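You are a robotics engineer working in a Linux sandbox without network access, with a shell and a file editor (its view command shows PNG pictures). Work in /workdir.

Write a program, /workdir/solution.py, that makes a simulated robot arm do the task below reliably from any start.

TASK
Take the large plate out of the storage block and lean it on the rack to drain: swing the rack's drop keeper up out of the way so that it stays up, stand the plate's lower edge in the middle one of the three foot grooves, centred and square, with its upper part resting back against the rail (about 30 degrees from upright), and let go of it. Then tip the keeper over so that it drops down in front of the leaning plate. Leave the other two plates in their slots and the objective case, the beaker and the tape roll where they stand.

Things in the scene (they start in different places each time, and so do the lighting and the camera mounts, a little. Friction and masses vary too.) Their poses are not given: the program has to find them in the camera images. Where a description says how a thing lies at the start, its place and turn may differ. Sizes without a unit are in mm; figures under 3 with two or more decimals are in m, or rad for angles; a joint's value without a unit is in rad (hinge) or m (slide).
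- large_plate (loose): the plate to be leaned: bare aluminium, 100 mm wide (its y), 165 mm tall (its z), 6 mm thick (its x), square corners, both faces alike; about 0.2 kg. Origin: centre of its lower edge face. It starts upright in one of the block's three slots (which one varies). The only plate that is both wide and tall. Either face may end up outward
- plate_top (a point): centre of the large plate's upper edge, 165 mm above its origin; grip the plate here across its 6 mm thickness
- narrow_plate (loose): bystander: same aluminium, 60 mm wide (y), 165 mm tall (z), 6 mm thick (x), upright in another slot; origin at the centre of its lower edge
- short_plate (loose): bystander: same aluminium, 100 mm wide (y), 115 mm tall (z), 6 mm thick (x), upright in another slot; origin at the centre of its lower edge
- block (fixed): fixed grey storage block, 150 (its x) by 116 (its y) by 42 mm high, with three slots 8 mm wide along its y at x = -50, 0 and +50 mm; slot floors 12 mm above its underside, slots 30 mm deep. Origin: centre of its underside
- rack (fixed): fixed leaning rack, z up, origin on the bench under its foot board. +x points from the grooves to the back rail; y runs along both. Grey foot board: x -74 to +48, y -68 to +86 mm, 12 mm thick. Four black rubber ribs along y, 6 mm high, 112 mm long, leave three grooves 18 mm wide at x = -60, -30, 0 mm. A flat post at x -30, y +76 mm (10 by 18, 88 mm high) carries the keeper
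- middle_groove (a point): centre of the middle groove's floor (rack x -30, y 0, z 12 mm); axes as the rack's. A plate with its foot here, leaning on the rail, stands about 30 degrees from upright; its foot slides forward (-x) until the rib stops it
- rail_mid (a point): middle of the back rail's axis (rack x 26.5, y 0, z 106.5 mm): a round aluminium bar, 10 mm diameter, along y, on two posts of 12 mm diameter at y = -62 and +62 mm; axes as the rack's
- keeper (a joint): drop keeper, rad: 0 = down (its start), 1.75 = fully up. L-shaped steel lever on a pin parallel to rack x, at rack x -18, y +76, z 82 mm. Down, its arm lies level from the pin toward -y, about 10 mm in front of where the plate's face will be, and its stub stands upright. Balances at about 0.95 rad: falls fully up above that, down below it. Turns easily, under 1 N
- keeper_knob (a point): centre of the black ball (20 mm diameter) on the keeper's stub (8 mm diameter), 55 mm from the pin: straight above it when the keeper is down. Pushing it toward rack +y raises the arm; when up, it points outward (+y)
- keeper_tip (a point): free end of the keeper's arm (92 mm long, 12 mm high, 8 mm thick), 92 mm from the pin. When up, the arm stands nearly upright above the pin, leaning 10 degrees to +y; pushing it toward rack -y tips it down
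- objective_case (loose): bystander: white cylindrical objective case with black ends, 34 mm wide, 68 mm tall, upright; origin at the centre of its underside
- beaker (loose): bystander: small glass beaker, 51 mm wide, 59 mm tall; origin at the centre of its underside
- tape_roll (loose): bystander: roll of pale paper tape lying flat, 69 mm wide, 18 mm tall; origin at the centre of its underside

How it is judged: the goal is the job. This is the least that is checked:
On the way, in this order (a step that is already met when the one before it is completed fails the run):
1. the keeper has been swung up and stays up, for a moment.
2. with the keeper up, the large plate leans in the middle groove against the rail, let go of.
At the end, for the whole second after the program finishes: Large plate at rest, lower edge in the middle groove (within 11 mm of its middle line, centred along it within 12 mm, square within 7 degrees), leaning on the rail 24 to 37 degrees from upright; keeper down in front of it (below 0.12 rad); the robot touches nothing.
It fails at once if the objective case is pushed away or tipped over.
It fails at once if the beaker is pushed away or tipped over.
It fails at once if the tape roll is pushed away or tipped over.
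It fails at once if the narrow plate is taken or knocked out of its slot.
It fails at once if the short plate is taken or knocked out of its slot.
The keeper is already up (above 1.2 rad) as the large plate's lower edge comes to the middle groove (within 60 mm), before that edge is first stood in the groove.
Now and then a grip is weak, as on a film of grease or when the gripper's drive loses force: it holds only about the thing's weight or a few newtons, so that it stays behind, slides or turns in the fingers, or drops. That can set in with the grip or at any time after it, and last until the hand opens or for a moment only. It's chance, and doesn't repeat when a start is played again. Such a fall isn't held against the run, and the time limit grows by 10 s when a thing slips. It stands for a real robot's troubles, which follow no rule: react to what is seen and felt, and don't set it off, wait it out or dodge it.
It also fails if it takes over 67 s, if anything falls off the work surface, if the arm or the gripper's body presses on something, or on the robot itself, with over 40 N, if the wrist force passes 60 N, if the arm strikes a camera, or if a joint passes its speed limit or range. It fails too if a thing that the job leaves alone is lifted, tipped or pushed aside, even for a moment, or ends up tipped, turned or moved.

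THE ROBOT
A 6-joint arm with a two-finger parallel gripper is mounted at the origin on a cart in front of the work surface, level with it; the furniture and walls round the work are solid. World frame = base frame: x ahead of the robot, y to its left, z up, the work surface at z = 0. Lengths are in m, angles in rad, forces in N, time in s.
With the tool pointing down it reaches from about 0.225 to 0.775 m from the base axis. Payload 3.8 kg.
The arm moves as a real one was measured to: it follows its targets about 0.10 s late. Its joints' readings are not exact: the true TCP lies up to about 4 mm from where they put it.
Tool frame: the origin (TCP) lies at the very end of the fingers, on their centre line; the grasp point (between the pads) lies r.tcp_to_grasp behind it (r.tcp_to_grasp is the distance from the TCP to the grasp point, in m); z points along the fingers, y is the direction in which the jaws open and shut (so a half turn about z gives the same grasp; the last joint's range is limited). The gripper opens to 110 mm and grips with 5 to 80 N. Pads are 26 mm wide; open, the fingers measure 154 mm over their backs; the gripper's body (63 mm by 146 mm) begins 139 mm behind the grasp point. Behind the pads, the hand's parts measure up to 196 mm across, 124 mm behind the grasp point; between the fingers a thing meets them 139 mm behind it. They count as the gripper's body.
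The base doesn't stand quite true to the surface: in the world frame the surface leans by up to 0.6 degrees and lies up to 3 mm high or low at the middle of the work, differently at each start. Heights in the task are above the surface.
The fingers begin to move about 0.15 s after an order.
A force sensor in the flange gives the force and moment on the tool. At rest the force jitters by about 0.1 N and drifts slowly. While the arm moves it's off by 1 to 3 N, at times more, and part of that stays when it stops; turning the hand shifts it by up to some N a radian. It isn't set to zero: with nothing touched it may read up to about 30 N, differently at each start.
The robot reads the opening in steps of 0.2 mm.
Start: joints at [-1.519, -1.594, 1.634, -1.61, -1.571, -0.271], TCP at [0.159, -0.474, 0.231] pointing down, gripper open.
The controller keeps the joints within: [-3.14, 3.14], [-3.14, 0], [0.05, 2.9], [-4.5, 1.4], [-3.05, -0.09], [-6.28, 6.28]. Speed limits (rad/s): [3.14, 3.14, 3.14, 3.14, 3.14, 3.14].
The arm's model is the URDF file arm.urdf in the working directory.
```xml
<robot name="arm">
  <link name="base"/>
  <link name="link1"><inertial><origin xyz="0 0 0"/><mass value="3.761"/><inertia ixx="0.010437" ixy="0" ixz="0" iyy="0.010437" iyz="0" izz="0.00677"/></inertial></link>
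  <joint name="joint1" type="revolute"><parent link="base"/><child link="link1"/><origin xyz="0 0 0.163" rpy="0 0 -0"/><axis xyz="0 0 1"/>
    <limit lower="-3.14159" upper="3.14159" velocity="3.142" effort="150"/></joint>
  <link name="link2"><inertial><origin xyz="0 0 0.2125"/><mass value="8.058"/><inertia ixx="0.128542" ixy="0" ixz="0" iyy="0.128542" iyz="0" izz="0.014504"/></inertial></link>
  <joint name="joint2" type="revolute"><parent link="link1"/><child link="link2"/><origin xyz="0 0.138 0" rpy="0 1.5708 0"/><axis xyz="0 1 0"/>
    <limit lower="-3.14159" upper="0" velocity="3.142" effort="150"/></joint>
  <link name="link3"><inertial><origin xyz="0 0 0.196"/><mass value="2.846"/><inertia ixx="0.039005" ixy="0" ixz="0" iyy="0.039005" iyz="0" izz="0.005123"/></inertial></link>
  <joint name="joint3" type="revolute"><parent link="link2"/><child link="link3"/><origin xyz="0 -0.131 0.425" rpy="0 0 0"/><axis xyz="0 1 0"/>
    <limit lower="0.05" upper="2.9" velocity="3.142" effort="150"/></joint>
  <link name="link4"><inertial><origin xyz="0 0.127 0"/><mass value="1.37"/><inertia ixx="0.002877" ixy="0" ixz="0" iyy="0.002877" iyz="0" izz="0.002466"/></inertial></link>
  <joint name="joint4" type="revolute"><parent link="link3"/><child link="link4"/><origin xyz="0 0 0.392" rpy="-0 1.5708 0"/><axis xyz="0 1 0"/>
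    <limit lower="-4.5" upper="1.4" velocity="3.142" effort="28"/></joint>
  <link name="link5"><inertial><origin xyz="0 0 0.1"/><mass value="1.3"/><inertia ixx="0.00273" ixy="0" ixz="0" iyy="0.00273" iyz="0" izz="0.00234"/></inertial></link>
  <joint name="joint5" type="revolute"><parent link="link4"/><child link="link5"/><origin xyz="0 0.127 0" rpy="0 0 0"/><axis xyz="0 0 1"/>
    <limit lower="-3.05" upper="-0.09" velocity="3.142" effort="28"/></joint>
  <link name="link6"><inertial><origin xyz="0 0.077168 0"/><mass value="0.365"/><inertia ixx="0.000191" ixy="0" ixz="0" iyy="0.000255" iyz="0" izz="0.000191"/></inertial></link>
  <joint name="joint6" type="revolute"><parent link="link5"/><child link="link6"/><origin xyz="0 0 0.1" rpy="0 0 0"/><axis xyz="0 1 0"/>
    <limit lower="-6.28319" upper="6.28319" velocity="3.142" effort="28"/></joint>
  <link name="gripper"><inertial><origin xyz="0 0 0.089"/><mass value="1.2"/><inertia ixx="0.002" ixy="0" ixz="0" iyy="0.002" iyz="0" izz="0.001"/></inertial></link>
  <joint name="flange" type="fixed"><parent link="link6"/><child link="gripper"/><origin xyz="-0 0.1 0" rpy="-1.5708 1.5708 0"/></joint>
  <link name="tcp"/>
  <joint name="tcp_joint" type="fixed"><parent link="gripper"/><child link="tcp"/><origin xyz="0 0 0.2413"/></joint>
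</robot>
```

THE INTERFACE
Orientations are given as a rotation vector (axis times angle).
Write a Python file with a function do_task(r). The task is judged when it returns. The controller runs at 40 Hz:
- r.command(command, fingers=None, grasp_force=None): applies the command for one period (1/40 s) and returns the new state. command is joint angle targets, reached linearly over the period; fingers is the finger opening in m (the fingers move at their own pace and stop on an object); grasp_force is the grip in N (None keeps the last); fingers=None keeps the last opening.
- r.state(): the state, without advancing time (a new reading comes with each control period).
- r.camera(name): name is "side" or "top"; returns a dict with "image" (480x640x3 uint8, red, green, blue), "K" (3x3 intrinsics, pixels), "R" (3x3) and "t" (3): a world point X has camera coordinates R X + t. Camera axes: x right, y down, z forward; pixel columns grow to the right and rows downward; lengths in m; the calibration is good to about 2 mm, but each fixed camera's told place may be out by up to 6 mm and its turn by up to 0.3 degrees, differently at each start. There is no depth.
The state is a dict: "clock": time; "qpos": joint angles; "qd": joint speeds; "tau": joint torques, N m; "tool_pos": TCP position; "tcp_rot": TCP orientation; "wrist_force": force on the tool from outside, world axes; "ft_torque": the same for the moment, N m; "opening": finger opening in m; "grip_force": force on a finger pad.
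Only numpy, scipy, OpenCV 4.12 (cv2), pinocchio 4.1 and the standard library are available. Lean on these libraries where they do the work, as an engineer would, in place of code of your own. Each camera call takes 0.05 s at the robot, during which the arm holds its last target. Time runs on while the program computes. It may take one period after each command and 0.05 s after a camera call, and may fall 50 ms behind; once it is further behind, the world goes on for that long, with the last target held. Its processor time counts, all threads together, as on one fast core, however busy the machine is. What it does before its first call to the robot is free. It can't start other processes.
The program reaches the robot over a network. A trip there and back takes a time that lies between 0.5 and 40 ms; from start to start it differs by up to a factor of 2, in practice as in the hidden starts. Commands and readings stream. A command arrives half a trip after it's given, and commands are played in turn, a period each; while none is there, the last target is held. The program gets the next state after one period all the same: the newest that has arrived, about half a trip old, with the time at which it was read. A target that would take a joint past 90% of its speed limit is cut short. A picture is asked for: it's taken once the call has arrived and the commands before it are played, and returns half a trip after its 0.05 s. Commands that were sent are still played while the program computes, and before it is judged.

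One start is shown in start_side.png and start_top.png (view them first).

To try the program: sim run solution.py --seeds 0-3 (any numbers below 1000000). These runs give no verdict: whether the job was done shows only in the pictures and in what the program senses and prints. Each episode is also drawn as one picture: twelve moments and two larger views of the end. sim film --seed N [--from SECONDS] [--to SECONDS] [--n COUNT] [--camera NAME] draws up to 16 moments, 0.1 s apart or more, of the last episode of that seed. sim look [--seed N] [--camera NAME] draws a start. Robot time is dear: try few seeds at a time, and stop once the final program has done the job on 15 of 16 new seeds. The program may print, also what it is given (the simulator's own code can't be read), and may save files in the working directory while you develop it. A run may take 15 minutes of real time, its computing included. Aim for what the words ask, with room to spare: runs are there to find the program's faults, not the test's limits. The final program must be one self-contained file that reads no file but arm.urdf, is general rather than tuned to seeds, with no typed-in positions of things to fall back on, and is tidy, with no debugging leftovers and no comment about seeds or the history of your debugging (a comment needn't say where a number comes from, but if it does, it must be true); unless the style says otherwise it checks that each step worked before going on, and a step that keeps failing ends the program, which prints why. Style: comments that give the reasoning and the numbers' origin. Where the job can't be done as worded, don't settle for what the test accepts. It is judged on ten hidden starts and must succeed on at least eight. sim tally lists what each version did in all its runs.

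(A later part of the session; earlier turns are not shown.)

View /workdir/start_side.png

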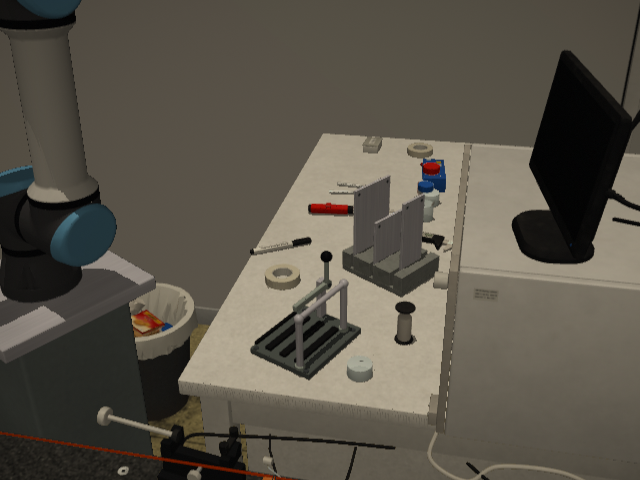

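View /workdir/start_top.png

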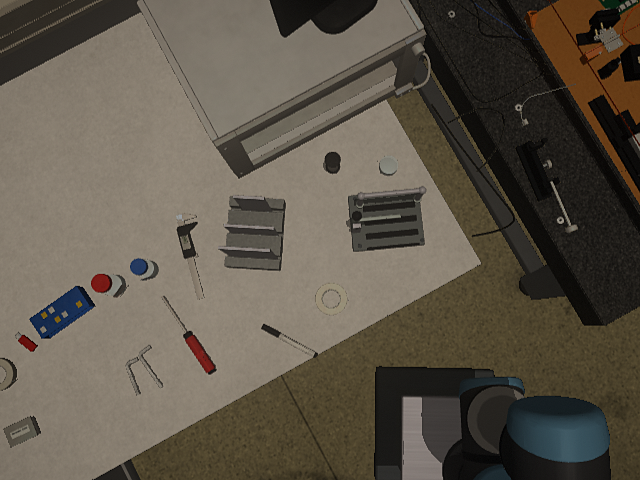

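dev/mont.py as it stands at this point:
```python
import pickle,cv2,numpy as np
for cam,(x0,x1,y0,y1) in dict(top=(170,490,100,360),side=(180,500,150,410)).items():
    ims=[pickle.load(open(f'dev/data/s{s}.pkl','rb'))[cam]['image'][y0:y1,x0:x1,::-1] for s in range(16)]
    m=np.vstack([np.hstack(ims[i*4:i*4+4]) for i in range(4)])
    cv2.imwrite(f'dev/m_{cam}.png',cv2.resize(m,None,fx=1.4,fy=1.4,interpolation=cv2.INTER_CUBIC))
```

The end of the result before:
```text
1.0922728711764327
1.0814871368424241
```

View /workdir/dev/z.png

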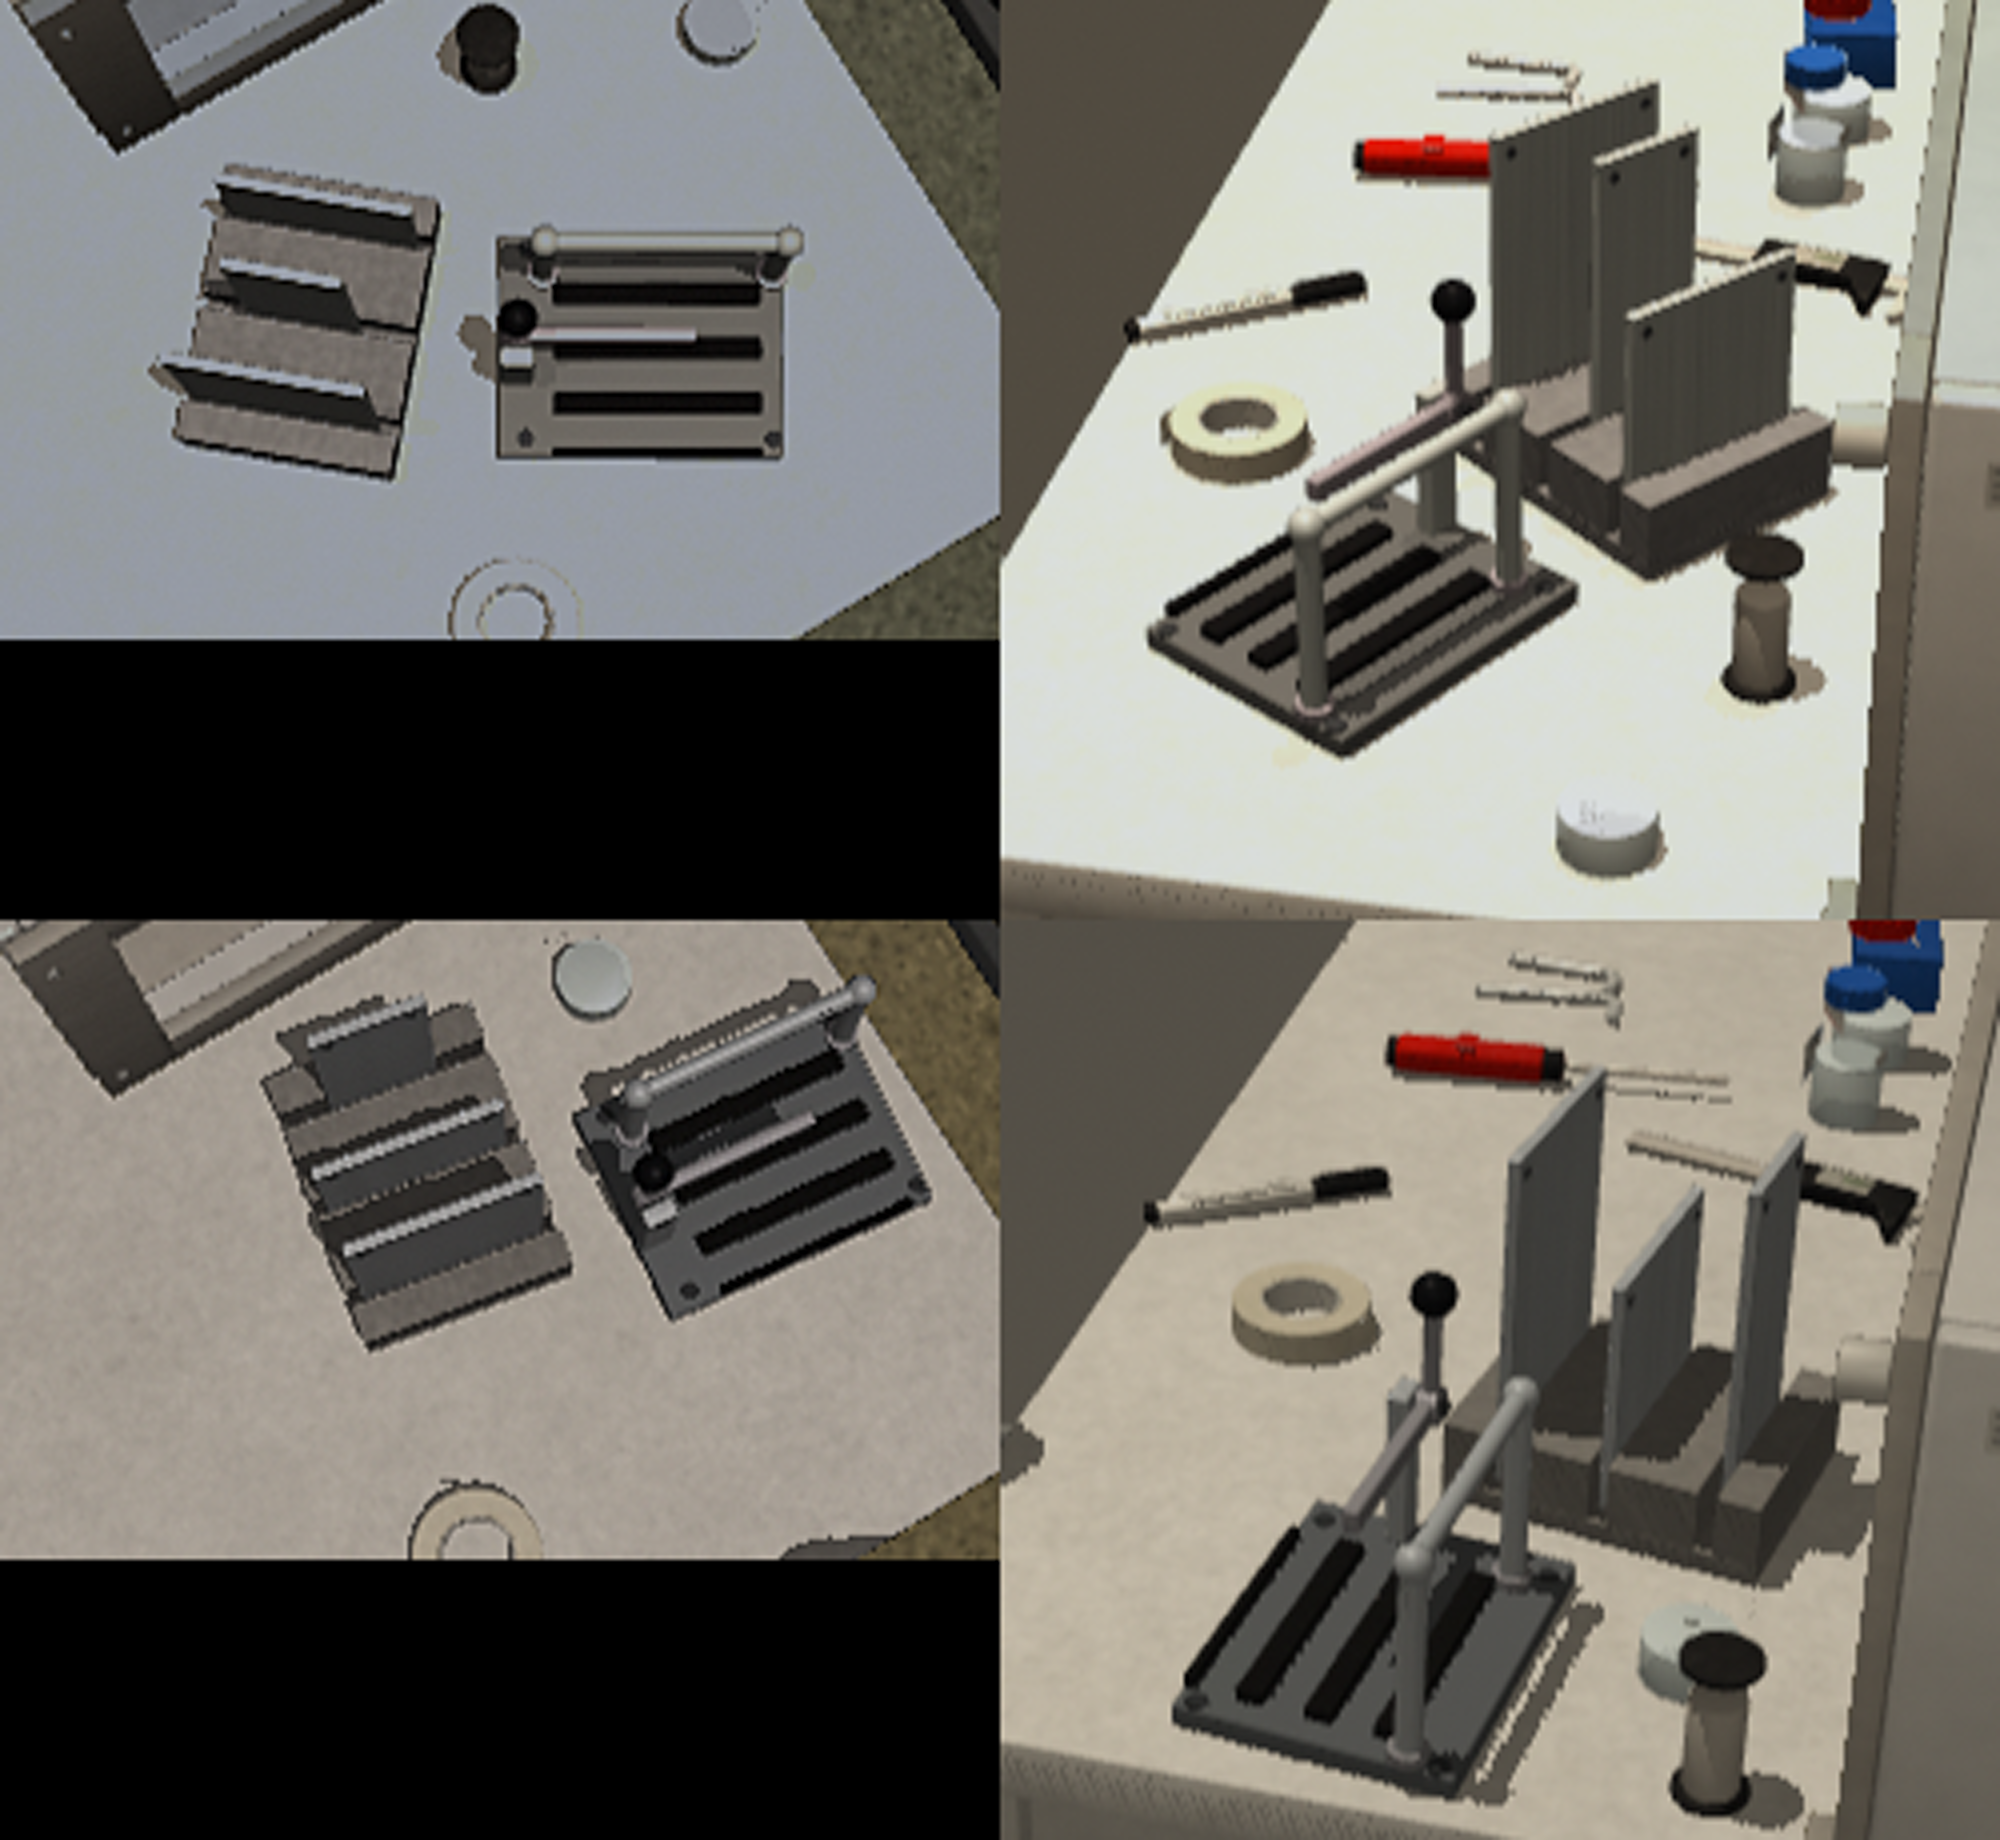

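```bash
cd /workdir; cat > dev/vis.py <<'E'
import numpy as np, cv2, itertools
from scipy.spatial.transform import Rotation as Rot
from scipy.ndimage import map_coordinates
MM = 1e-3

def pose(p=(0, 0, 0), rotvec=(0, 0, 0)):
    T = np.eye(4)
    T[:3, :3] = cv2.Rodrigues(np.asarray(rotvec, float))[0]
    T[:3, 3] = p
    return T

def shift(x=0.0, y=0.0, z=0.0):
    T = np.eye(4)
    T[:3, 3] = x * MM, y * MM, z * MM
    return T

def turn(x=0.0, y=0.0, z=0.0):
    return pose(rotvec=(x, y, z))

def apply(T, points):
    return points @ T[:3, :3].T + T[:3, 3]

inv = np.linalg.inv

def solid(kind, xs, ys, zs):
    lo, hi = np.array([xs, ys, zs], float).T * MM
    return kind, (lo + hi) / 2, (hi - lo) / 2

RACK = ([solid("box", (-74, 48), (-68, 86), (0, 12)),
         solid("box", (-35, -25), (67, 85), (12, 88)),
         solid("rod", (21.5, 31.5), (-56, 56), (101.5, 111.5))]
        + [solid("rod", (20.5, 32.5), (y - 6, y + 6), (14, 100)) for y in (-62, 62)]
        + [solid("box", xs, (-56, 56), (12, 18)) for xs in ((-73, -69), (-51, -39), (-21, -9), (9, 21))])
KEEPER = [solid("box", (-4, 4), (-92, 0), (-6, 6)),
          solid("rod", (-4, 4), (-4, 4), (8, 46)),
          solid("ball", (-10, 10), (-10, 10), (45, 65))]
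BLOCK = ([solid("box", xs, (-58, 58), (0, 42)) for xs in ((-75, -54), (-46, -4), (4, 46), (54, 75))])
def plate_model(w,h): return [solid("box", (-3, 3), (-w/2, w/2), (0, h))]
LARGE,NARROW,SHORT=plate_model(100,165),plate_model(60,165),plate_model(100,115)
def keeper_pose(rack,a): return rack@shift(-18,76,82)@turn(x=-a)

class View:
    def __init__(self, shot):
        self.K = shot["K"]
        self.T = np.eye(4)
        self.T[:3, :3], self.T[:3, 3] = shot["R"], shot["t"]
        self.rgb=shot["image"]
        grey = shot["image"].astype(np.float32).mean(2)
        self.grey = np.log(grey + 25)
        self.gx = cv2.Sobel(self.grey, cv2.CV_32F, 1, 0, scale=1/8)
        self.gy = cv2.Sobel(self.grey, cv2.CV_32F, 0, 1, scale=1/8)
    def eye(self,T=None):
        return inv(self.T if T is None else T)[:3,3]
    def project(self, X, T=None):
        c = apply(self.T if T is None else T, X) @ self.K.T
        return c[..., :2] / c[..., 2:]
    def plan(self, frame, size, step):
        A = self.T @ frame
        H = self.K @ A[:3, [0, 1, 3]] @ np.array([[step, 0, -size*step/2], [0, step, -size*step/2], [0, 0, 1]])
        return cv2.warpPerspective(self.grey, H, (size, size), flags=cv2.INTER_LINEAR | cv2.WARP_INVERSE_MAP, borderMode=cv2.BORDER_REPLICATE)
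    def contrast(self, uv, n):
        u=np.ascontiguousarray(uv[...,0],np.float32); v=np.ascontiguousarray(uv[...,1],np.float32)
        gx=cv2.remap(self.gx,u,v,cv2.INTER_LINEAR); gy=cv2.remap(self.gy,u,v,cv2.INTER_LINEAR)
        across=np.abs(gx*n[...,0]+gy*n[...,1]); along=np.abs(gx*n[...,1]-gy*n[...,0])
        return np.maximum(across-along,0)

def outline(model, eye, spacing=4*MM):
    P, D = [], []
    def line(a, axis, half):
        n = max(1, int(2 * half / spacing))
        d = np.eye(3)[axis]
        P.append(a + np.outer((np.arange(n) + 0.5) / n * 2 - 1, d * half)); D.append(np.tile(d, (n, 1)))
    for kind, c, h in model:
        e = eye - c
        if kind == "box":
            for k in range(3):
                i, j = (k + 1) % 3, (k + 2) % 3
                for si, sj in itertools.product((-1, 1), repeat=2):
                    if si * e[i] > h[i] or sj * e[j] > h[j]:
                        a = c.copy(); a[i] += si * h[i]; a[j] += sj * h[j]
                        line(a, k, h[k])
        elif kind == "rod":
            k = np.argmax(h)
            side = np.cross(np.eye(3)[k], e); side *= h.min() / np.linalg.norm(side)
            line(c + side, k, h[k]); line(c - side, k, h[k])
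        else:
            u = np.cross(e, [0.3, 0.5, 0.1]); u /= np.linalg.norm(u)
            v = np.cross(e, u); v /= np.linalg.norm(v)
            a = np.linspace(0, 2 * np.pi, 20, endpoint=False)[:, None]
            P.append(c + h[0] * (np.cos(a) * u + np.sin(a) * v)); D.append(np.cos(a) * v - np.sin(a) * u)
    return np.vstack(P), np.vstack(D)

def hidden(X, eye, bodies):
    out = np.zeros(len(X), bool)
    for model, T in bodies:
        Ti = inv(T); p = apply(Ti, X); d = apply(Ti, eye) - p
        d = d / np.linalg.norm(d, axis=1, keepdims=True) + 1e-12
        for kind, c, h in model:
            g = h - 0.3*MM if kind == "box" else np.where(h>h.min(),h,h*0.68)
            t1, t2 = (c - g - p) / d, (c + g - p) / d
            near, far = np.minimum(t1, t2).max(1), np.maximum(t1, t2).min(1)
            out |= (near < far) & (far > 0)
    return out

def edges(view, bodies, screens=(), T=None):
    """list per body of (local pts, local dirs)"""
    eye = view.eye(T); res=[]
    for model, B in bodies:
        P, D = outline(model, apply(inv(B), eye))
        keep = ~hidden(apply(B, P), eye, list(bodies) + list(screens))
        res.append((P[keep], D[keep]))
    return res

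def in_image(view, E, bodies, T=None):
    X=np.vstack([apply(B,P) for (P,D),(m,B) in zip(E,bodies)])
    D=np.vstack([D@B[:3,:3].T for (P,D),(m,B) in zip(E,bodies)])
    uv=view.project(X,T); d=view.project(X+D*MM,T)-uv
    d/=np.linalg.norm(d,axis=1,keepdims=True)+1e-9
    return uv,np.c_[-d[:,1],d[:,0]]

def evidence(c): return c/(c+0.04)

CENTRE=np.array([0.5,0.25,0]); STEP=2*MM; SIZE=340
def rack_template():
    xs=np.arange(-80,55,2.); ys=np.arange(-74,93,2.)
    X,Y=np.meshgrid(xs,ys)
    t=np.full(X.shape,2.0,np.float32)
    t[(X>-74)&(X<48)&(Y>-68)&(Y<86)]=1.2
    for a,b in ((-73,-69),(-51,-39),(-21,-9),(9,21)):
        t[(X>=a)&(X<=b)&(abs(Y)<56)]=0
    return t,np.array([80,74])*MM
def find_rack(top):
    t,org=rack_template(); best=(-1,)
    for yaw in np.radians(np.arange(-90,90,3)):
        F=pose(CENTRE,(0,0,yaw))
        m=cv2.matchTemplate(top.plan(F@shift(z=16),SIZE,STEP),t,cv2.TM_CCOEFF_NORMED)
        _,s,_,ij=cv2.minMaxLoc(m)
        if s>best[0]: best=(s,F@pose([*((np.array(ij)-SIZE/2)*STEP+org),0]))
    return best
def find_block(top,rack):
    c=[]
    for yaw in np.radians(np.arange(-90,90,2)):
        F=pose(CENTRE,(0,0,yaw))
        g=top.plan(F@shift(z=42),SIZE,STEP)
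        gx=cv2.Sobel(g,cv2.CV_32F,1,0,scale=1/8); gy=cv2.Sobel(g,cv2.CV_32F,0,1,scale=1/8)
        def side(a,b,k):
            e=evidence(np.maximum(a-np.abs(b),0))
            return cv2.blur(cv2.dilate(e,np.ones((3,3))),k)
        s=(np.roll(side(gx,gy,(1,58)),-38,1)+np.roll(side(-gx,gy,(1,58)),38,1)
          +np.roll(side(gy,gx,(75,1)),-29,0)+np.roll(side(-gy,gx,(75,1)),29,0))/4
        ij=(inv(F)@rack@shift(-13,9))[:2,3]/STEP+SIZE/2
        cv2.circle(s,tuple(int(v) for v in ij),55,0,-1)
        _,v,_,ij=cv2.minMaxLoc(s)
        c.append((v,F@pose([*((np.array(ij)-SIZE/2)*STEP),0])))
    c.sort(key=lambda a:-a[0])
    return c

def draw(view,bodies,T=None,screens=(),box=None,k=4):
    uv,n=in_image(view,edges(view,bodies,screens,T),bodies,T)
    if box is None:
        c=(uv.min(0)+uv.max(0))/2; box=(int(c[0]-120),int(c[1]-100),240,200)
    x,y,w,h=box
    im=cv2.resize(cv2.getRectSubPix(view.rgb,(w,h),(x+(w-1)/2,y+(h-1)/2))[:,:,::-1],None,fx=k,fy=k,interpolation=cv2.INTER_CUBIC)
    for p in uv: cv2.circle(im,(int(round((p[0]-x+.5)*k-.5)),int(round((p[1]-y+.5)*k-.5))),1,(0,0,255),-1)
    return im
E
cat > dev/t1.py <<'E'
import sys,pickle,time; sys.path.insert(0,'dev')
from vis import *
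np.set_printoptions(precision=3,suppress=True)
def f(T): return np.r_[T[:2,3],np.degrees(np.arctan2(T[1,0],T[0,0]))]
ims=[]
for s in range(16):
    d=pickle.load(open(f'dev/data/s{s}.pkl','rb')); top=View(d['top']); t=time.process_time()
    sc,R=find_rack(top); c=find_block(top,R)
    B=c[0][1]; other=[v for v,T in c if np.linalg.norm(T[:3,3]-B[:3,3])>.015 or abs(f(T)[2]-f(B)[2])>10][0]
    print(s,round(sc,2),f(R),round(c[0][0],2),round(other,2),f(B),f(inv(R)@B),round(time.process_time()-t,2))
    ims.append(draw(top,[(RACK,R),(KEEPER,keeper_pose(R,0)),(BLOCK,B)],k=2))
cv2.imwrite('dev/z.png',np.vstack([np.hstack(ims[i*4:i*4+4]) for i in range(4)]))
E
python3 dev/t1.py
```

View /workdir/dev/z.png

```text
0 0.79 [  0.483   0.227 -12.   ] 0.86 0.6 [0.476 0.459 6.   ] [-0.055  0.225 18.   ] 0.42
1 0.76 [ 0.553  0.167 27.   ] 0.88 0.63 [0.495 0.378 6.   ] [  0.043   0.215 -21.   ] 0.41
2 0.76 [ 0.457  0.206 -9.   ] 0.87 0.63 [0.504 0.408 0.   ] [0.015 0.207 9.   ] 0.41
3 0.75 [ 0.494  0.218 12.   ] 0.81 0.64 [  0.441   0.448 -26.   ] [ -0.005   0.236 -38.   ] 0.41
4 0.78 [ 0.436  0.203 -9.   ] 0.81 0.64 [0.422 0.473 4.   ] [-0.056  0.264 13.   ] 0.41
5 0.79 [0.508 0.228 0.   ] 0.85 0.64 [  0.508   0.413 -10.   ] [  0.      0.185 -10.   ] 0.41
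6 0.75 [0.464 0.17  3.   ] 0.83 0.6 [0.485 0.387 8.   ] [0.032 0.216 5.   ] 0.41
7 0.82 [ 0.541  0.184 -3.   ] 0.85 0.61 [0.462 0.379 6.   ] [-0.088  0.191  9.   ] 0.41
8 0.73 [ 0.485  0.165 21.   ] 0.87 0.64 [  0.497   0.371 -12.   ] [  0.085   0.188 -33.   ] 0.42
9 0.74 [ 0.54   0.225 21.   ] 0.89 0.62 [ 0.442  0.415 26.   ] [-0.023  0.213  5.   ] 0.43
10 0.81 [ 0.518  0.158 -6.   ] 0.83 0.63 [ 0.448  0.338 10.   ] [-0.089  0.172 16.   ] 0.42
11 0.81 [  0.51    0.219 -12.   ] 0.84 0.66 [  0.484   0.421 -18.   ] [-0.067  0.192 -6.   ] 0.41
12 0.79 [ 0.483  0.141 -6.   ] 0.83 0.63 [ 0.484  0.485 -2.   ] [-0.034  0.342  4.   ] 0.41
13 0.77 [ 0.521  0.153 -3.   ] 0.79 0.61 [  0.443   0.443 -18.   ] [ -0.093   0.286 -15.   ] 0.42
14 0.76 [ 0.579  0.185 24.   ] 0.76 0.69 [ 0.554  0.363 20.   ] [ 0.05   0.174 -4.   ] 0.43
15 0.76 [  0.514   0.192 -12.   ] 0.84 0.64 [ 0.483  0.403 10.   ] [-0.074  0.201 22.   ] 0.42
```

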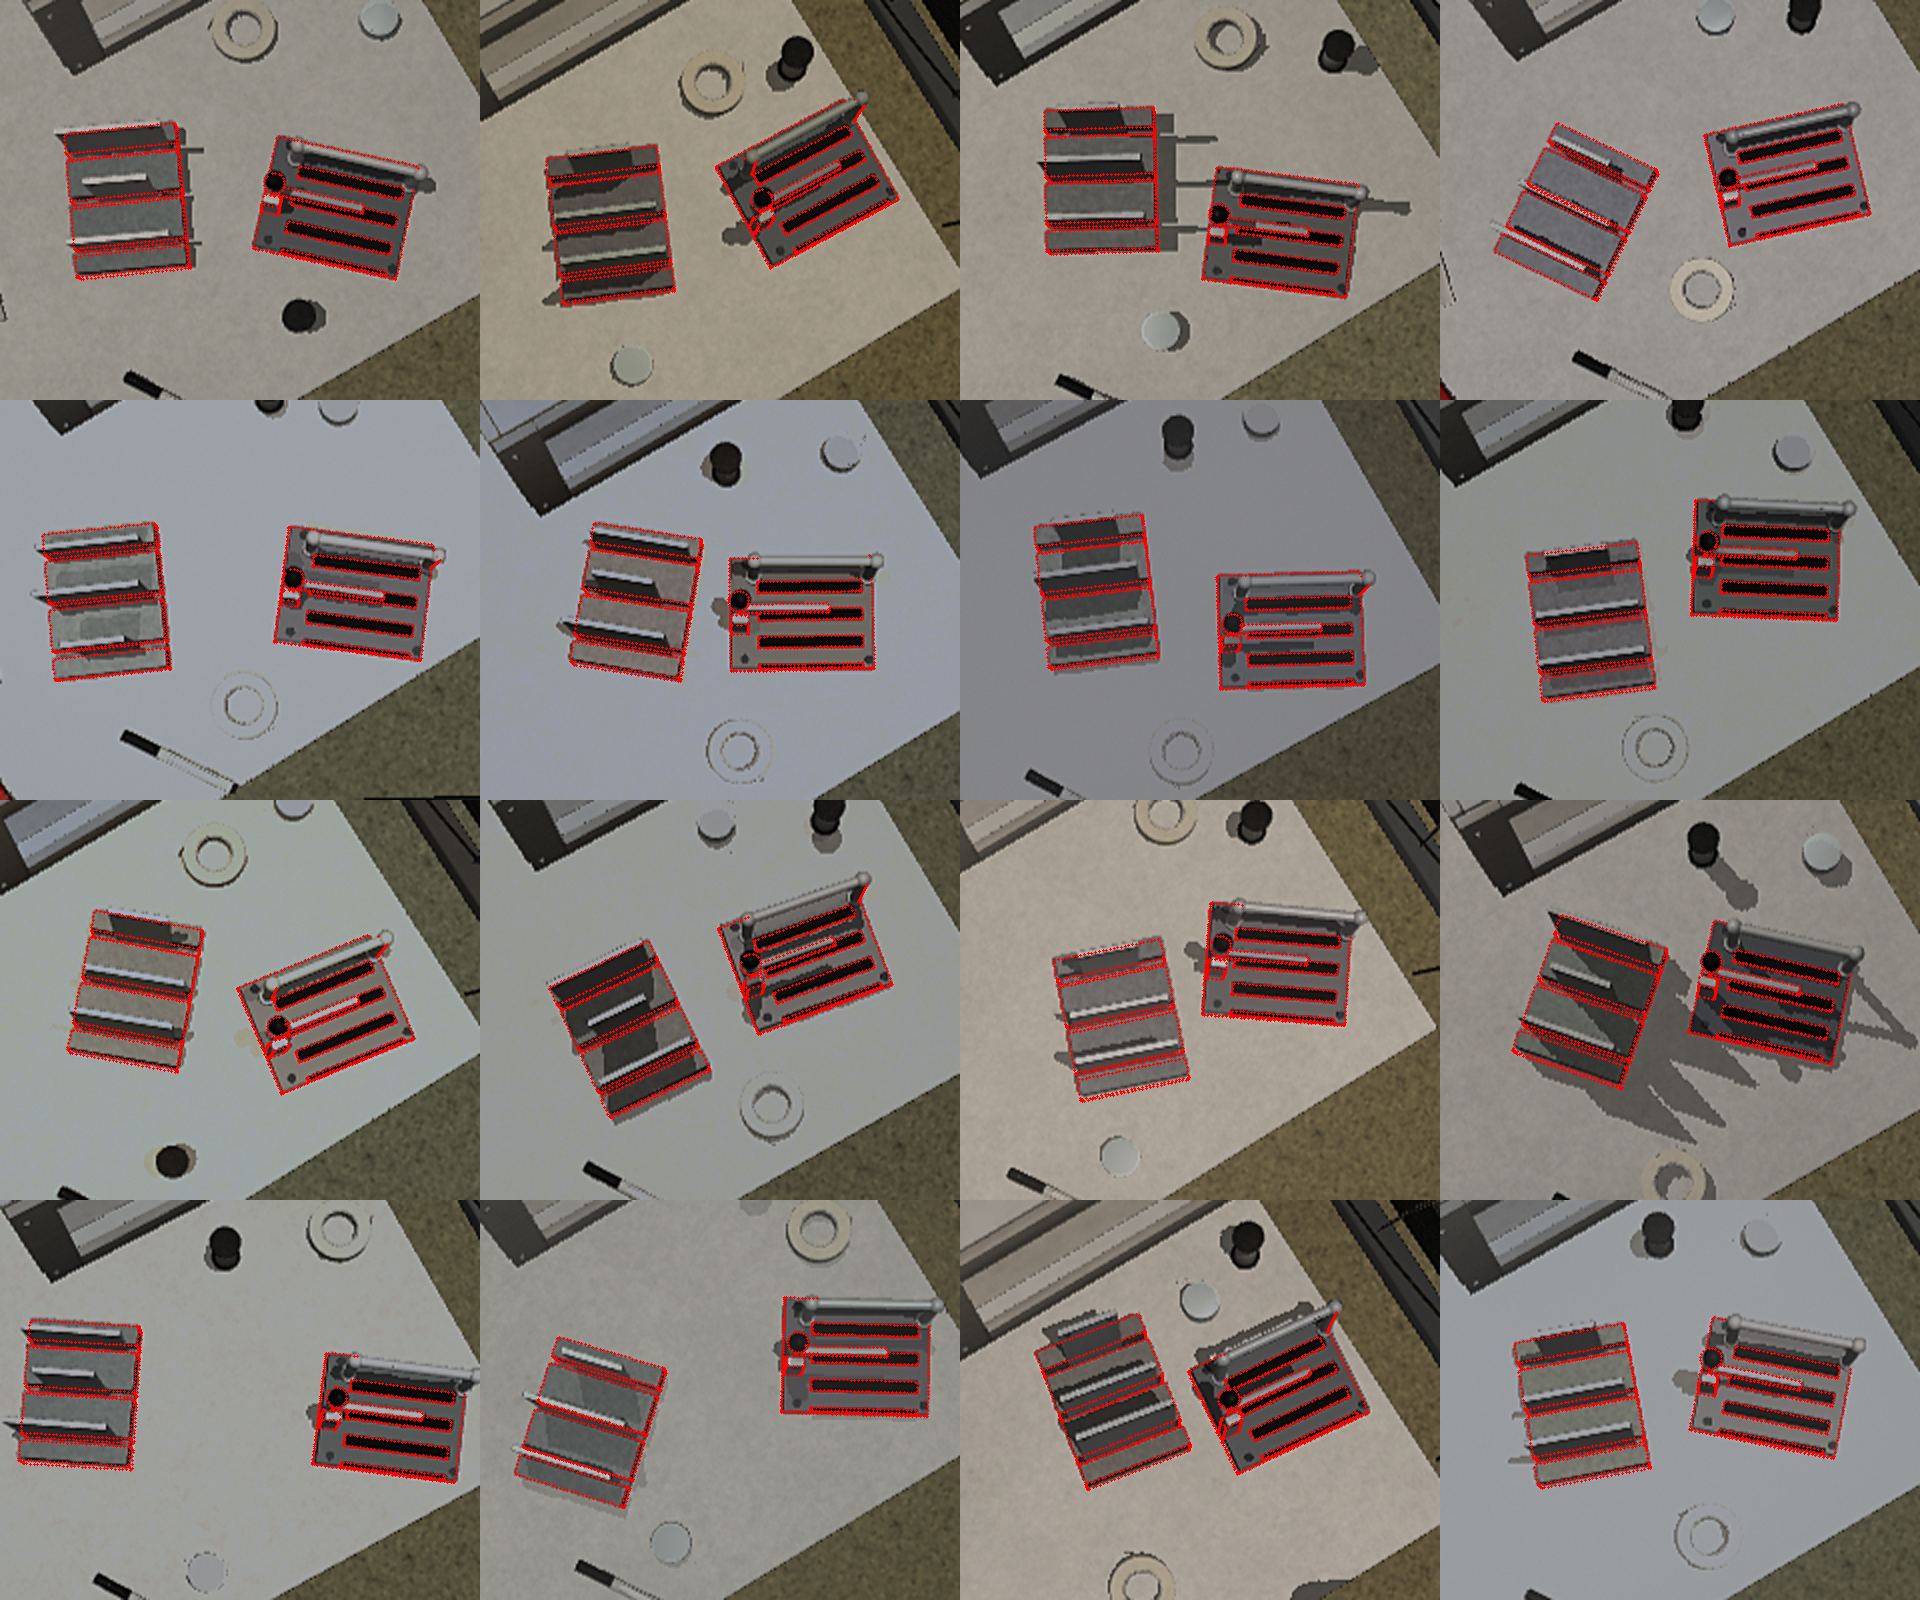

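```bash
cd /workdir; cat >> dev/vis.py <<'E'

def fit(views, build, x, sigma, reaches, screens=(), extra=None, mean=None):
    """build(x)->(camera poses, bodies)"""
    x=np.array(x,float); sigma=np.array(sigma,float); mean=x.copy() if mean is None else mean
    free=np.flatnonzero(sigma>0)
    cams,bodies=build(x)
    E=[edges(v,bodies,screens,T) for v,T in zip(views,cams)]
    def image(x):
        cams,bodies=build(x)
        return [v.project(np.vstack([apply(B,P) for (P,D),(m,B) in zip(e,bodies)]),T) for v,e,T in zip(views,E,cams)]
    base=np.vstack(image(x)); n=[in_image(v,e,bodies,T)[1] for v,e,T in zip(views,E,cams)]; N=np.vstack(n)
    steps=np.diag(sigma*0.01)[free]
    J=np.array([((np.vstack(image(x+s))-base)*N).sum(1)*100 for s in steps]).T
    for reach in reaches:
        t=np.arange(-reach-.5,reach+.51,0.25); res=[];w=[]
        for v,uv,nn in zip(views,image(x),n):
            c=v.contrast(uv[:,None]+t[:,None]*nn[:,None],nn[:,None])
            peak=(c[:,1:-1]>=c[:,:-2])&(c[:,1:-1]>c[:,2:])
            # centroid
            sc=peak*evidence(c[:,1:-1])*np.exp(-(t[1:-1]/reach)**2)
            k=sc.argmax(1); res.append(t[1:-1][k]); w.append(sc.max(1))
        res,w=np.concatenate(res),np.concatenate(w)
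        w=np.sqrt(w/(1+(res/(0.5*reach))**2))/2.0
        A=np.vstack([J*w[:,None],np.eye(len(free))]); b=np.r_[res*w,((mean-x)[free]/sigma[free])]
        if extra:
            e=extra(x); A=np.vstack([A,np.array([(extra(x+s)-e)*100 for s in steps]).T]); b=np.r_[b,-e]
        x[free]+=np.linalg.lstsq(A,b,rcond=None)[0]*sigma[free]
    return x

def support(views,bodies,screens=(),cams=None):
    out=[]
    for i,v in enumerate(views):
        T=None if cams is None else cams[i]
        uv,n=in_image(v,edges(v,bodies,screens,T),bodies,T)
        out.append(evidence(v.contrast(uv[:,None]+np.array([-1,0,1.])[:,None]*n[:,None],n[:,None]).max(1)) if len(uv) else np.zeros(0))
    return out

def survey(views):
    top,side=views
    _,rack0=find_rack(top)
    cands=find_block(top,rack0)
    # x: cams 0:12, surface 12:15, rack 15:18, block 18:21, plates 21:30
    def build(x,block0=None,order=None):
        cams=[pose(x[6*i:6*i+3],x[6*i+3:6*i+6])@v.T for i,v in enumerate(views)]
        S=pose(CENTRE+[0,0,x[12]],(x[13],x[14],0))@pose(-CENTRE)
        R=S@rack0@pose((x[15],x[16],0),(0,0,x[17]))
        bodies=[(RACK,R),(KEEPER,keeper_pose(R,0))]
        if block0 is not None:
            B=S@block0@pose((x[18],x[19],0),(0,0,x[20])); bodies.append((BLOCK,B))
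            for i,(m,slot) in enumerate(zip((LARGE,NARROW,SHORT),order)):
                bodies.append((m,B@shift(slot,0,12)@pose((0,x[21+2*i],0),(0,x[22+2*i],0))))
        return cams,bodies
    sigma=np.array(([3*MM]*3+[0.0025]*3)*2+[2*MM,.005,.005]+[.02,.02,.1]*2+[4*MM,.015]*3)
    x=np.zeros(27); zero=x.copy()
    s=sigma*0; s[15:18]=sigma[15:18]
    x=fit([top],lambda x:build(x),x,s,(3,2,2,1.5))
    cams,bodies=build(x)
    uv,n=in_image(side,edges(side,bodies),bodies)
    g=np.stack(np.meshgrid(np.arange(-20,21.),np.arange(-20,21.)),-1).reshape(-1,2)
    du=g[evidence(side.contrast(uv+g[:,None],n)).sum(1).argmax()]
    x[9:11]=np.array([-du[1],du[0]])/side.K[0,0]
    s=sigma.copy(); s[18:]=0
    x=fit(views,build,x,s,(3,2,2,1.5),mean=zero)
    cams,rb=build(x)
    tried=[];res=[]
    for v,B0 in cands:
        if v<cands[0][0]-0.15 or len(tried)==3: break
        if any(np.linalg.norm(T[:3,3]-B0[:3,3])<.008 and np.linalg.norm(T[:3,0]-B0[:3,0])<.1 for T in tried): continue
        tried.append(B0)
        for order in itertools.permutations((-50,0,50)):
            s=sigma*0; s[18:]=sigma[18:]
            f=lambda x:(cams,build(x,B0,order)[1][2:])
            y=fit(views,f,x,s,(3,3,2,1.5),screens=rb)
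            sc=sum((e-0.35).sum() for e in support(views,f(y)[1],rb,cams))
            res.append((sc,order,B0,y))
    res.sort(key=lambda a:-a[0])
    _,order,B0,x=res[0]
    x=fit(views,lambda x:build(x,B0,order),x,sigma,(2,1.5,1.5,1),mean=zero)
    return x,build(x,B0,order),[(round(a[0]),a[1]) for a in res[:3]],du
E
cat > dev/t2.py <<'E'
import sys,pickle,time; sys.path.insert(0,'dev')
from vis import *
cv2.setNumThreads(1)
np.set_printoptions(precision=1,suppress=True,linewidth=200)
for s in range(16):
    d=pickle.load(open(f'dev/data/s{s}.pkl','rb')); V=[View(d['top']),View(d['side'])]; t=time.perf_counter()
    x,(cams,bodies),r,du=survey(V)
    print(s,r,du,round(time.perf_counter()-t,2),'surf',x[12:15]*1e3,'plates',x[21:]*1e3)
    cv2.imwrite(f'dev/f{s}.png',np.hstack([draw(v,bodies,T) for v,T in zip(V,cams)]))
cv2.imwrite('dev/z.png',np.vstack([cv2.imread(f'dev/f{s}.png') for s in (5,14)]))
E
python3 dev/t2.py
```

View /workdir/dev/z.png

```text
0 [(480, (50, 0, -50)), (375, (-50, 0, 50)), (300, (50, -50, 0))] [-2. -3.] 0.69 surf [0.6 5.  0.9] plates [ 0.9  2.4 -1.7  2.7  2.9  3. ]
1 [(427, (-50, 50, 0)), (320, (0, 50, -50)), (225, (-50, 0, 50))] [0. 5.] 0.7 surf [-0.9 -1.8  1.5] plates [ 0.2 -8.3 -1.8  9.2  3.7 -9.2]
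2 [(534, (0, 50, -50)), (419, (-50, 50, 0)), (308, (0, -50, 50))] [0. 1.] 0.68 surf [-0.4  6.4 -2.6] plates [ 1.   1.5  0.6 -0.7  0.9  3. ]
3 [(573, (-50, 50, 0)), (466, (0, 50, -50)), (431, (-50, 0, 50))] [4. 2.] 0.66 surf [-0.7 -2.2 -3.1] plates [-2.7 -0.1 -0.  -1.3 -0.6 -4.1]
4 [(567, (0, -50, 50)), (434, (50, -50, 0)), (382, (-50, 0, 50))] [-2.  1.] 0.66 surf [0.3 2.3 3.9] plates [ 0.8  4.3 -0.4  7.7  1.3  4.3]
5 [(610, (-50, 0, 50)), (442, (50, 0, -50)), (362, (0, -50, 50))] [-2.  0.] 0.68 surf [-0.3  4.9 -2.1] plates [ 2.3  3.3  2.   1.1 -0.1 -3.8]
6 [(474, (0, 50, -50)), (366, (-50, 50, 0)), (337, (50, 0, -50))] [ 4. -1.] 0.73 surf [ 0.5 -2.1  0.2] plates [  2.7 -14.3  -1.5   3.5  -1.5 -21.3]
7 [(504, (-50, 50, 0)), (386, (0, 50, -50)), (297, (-50, 0, 50))] [-3. -1.] 0.69 surf [ 0.2  2.7 -2.9] plates [ 0.2 -4.1  1.3 -1.5  1.  -5.2]
8 [(497, (-50, 50, 0)), (390, (0, 50, -50)), (289, (-50, 0, 50))] [0. 2.] 0.64 surf [-0.  -1.9  1.7] plates [-0.9  1.  -0.2  2.5 -1.5 -4.6]
9 [(519, (50, 0, -50)), (419, (-50, 0, 50)), (388, (0, 50, -50))] [-5. -1.] 0.71 surf [-0.   1.1  4.1] plates [ 0.8  1.9  1.5  4.  -0.1  3.8]
10 [(372, (-50, 50, 0)), (296, (0, 50, -50)), (227, (50, -50, 0))] [ 0. -3.] 0.64 surf [0.7 3.9 2.1] plates [ -1.3 -13.    0.6   4.6  -0.4   1.4]
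11 [(415, (50, 0, -50)), (329, (50, -50, 0)), (318, (-50, 0, 50))] [4. 3.] 0.65 surf [-1.2 -0.9 -0.7] plates [ -0.4 -10.9  -3.1  -8.3  -1.8 -11.2]
12 [(603, (-50, 0, 50)), (452, (50, 0, -50)), (386, (0, -50, 50))] [-4. -1.] 0.62 surf [-0.2 -0.1 -3. ] plates [ 2.2 -2.  -1.3 -3.9  1.6 -3.1]
13 [(430, (0, 50, -50)), (379, (-50, 50, 0)), (340, (50, 0, -50))] [-4. -3.] 0.63 surf [0.2 3.5 5. ] plates [-2.7 18.4  0.3 18.9  1.8 17.4]
14 [(546, (-50, 50, 0)), (422, (0, 50, -50)), (341, (50, -50, 0))] [-5.  4.] 1.01 surf [-0.9 -0.9 -1.7] plates [ 0.8 -1.4  0.9 -0.2  0.9 -0.6]
15 [(592, (-50, 50, 0)), (455, (0, 50, -50)), (350, (50, -50, 0))] [0. 2.] 0.64 surf [-0.8  3.2  0.8] plates [ 3.3  0.6 -1.8  1.   3.  -1.9]
```

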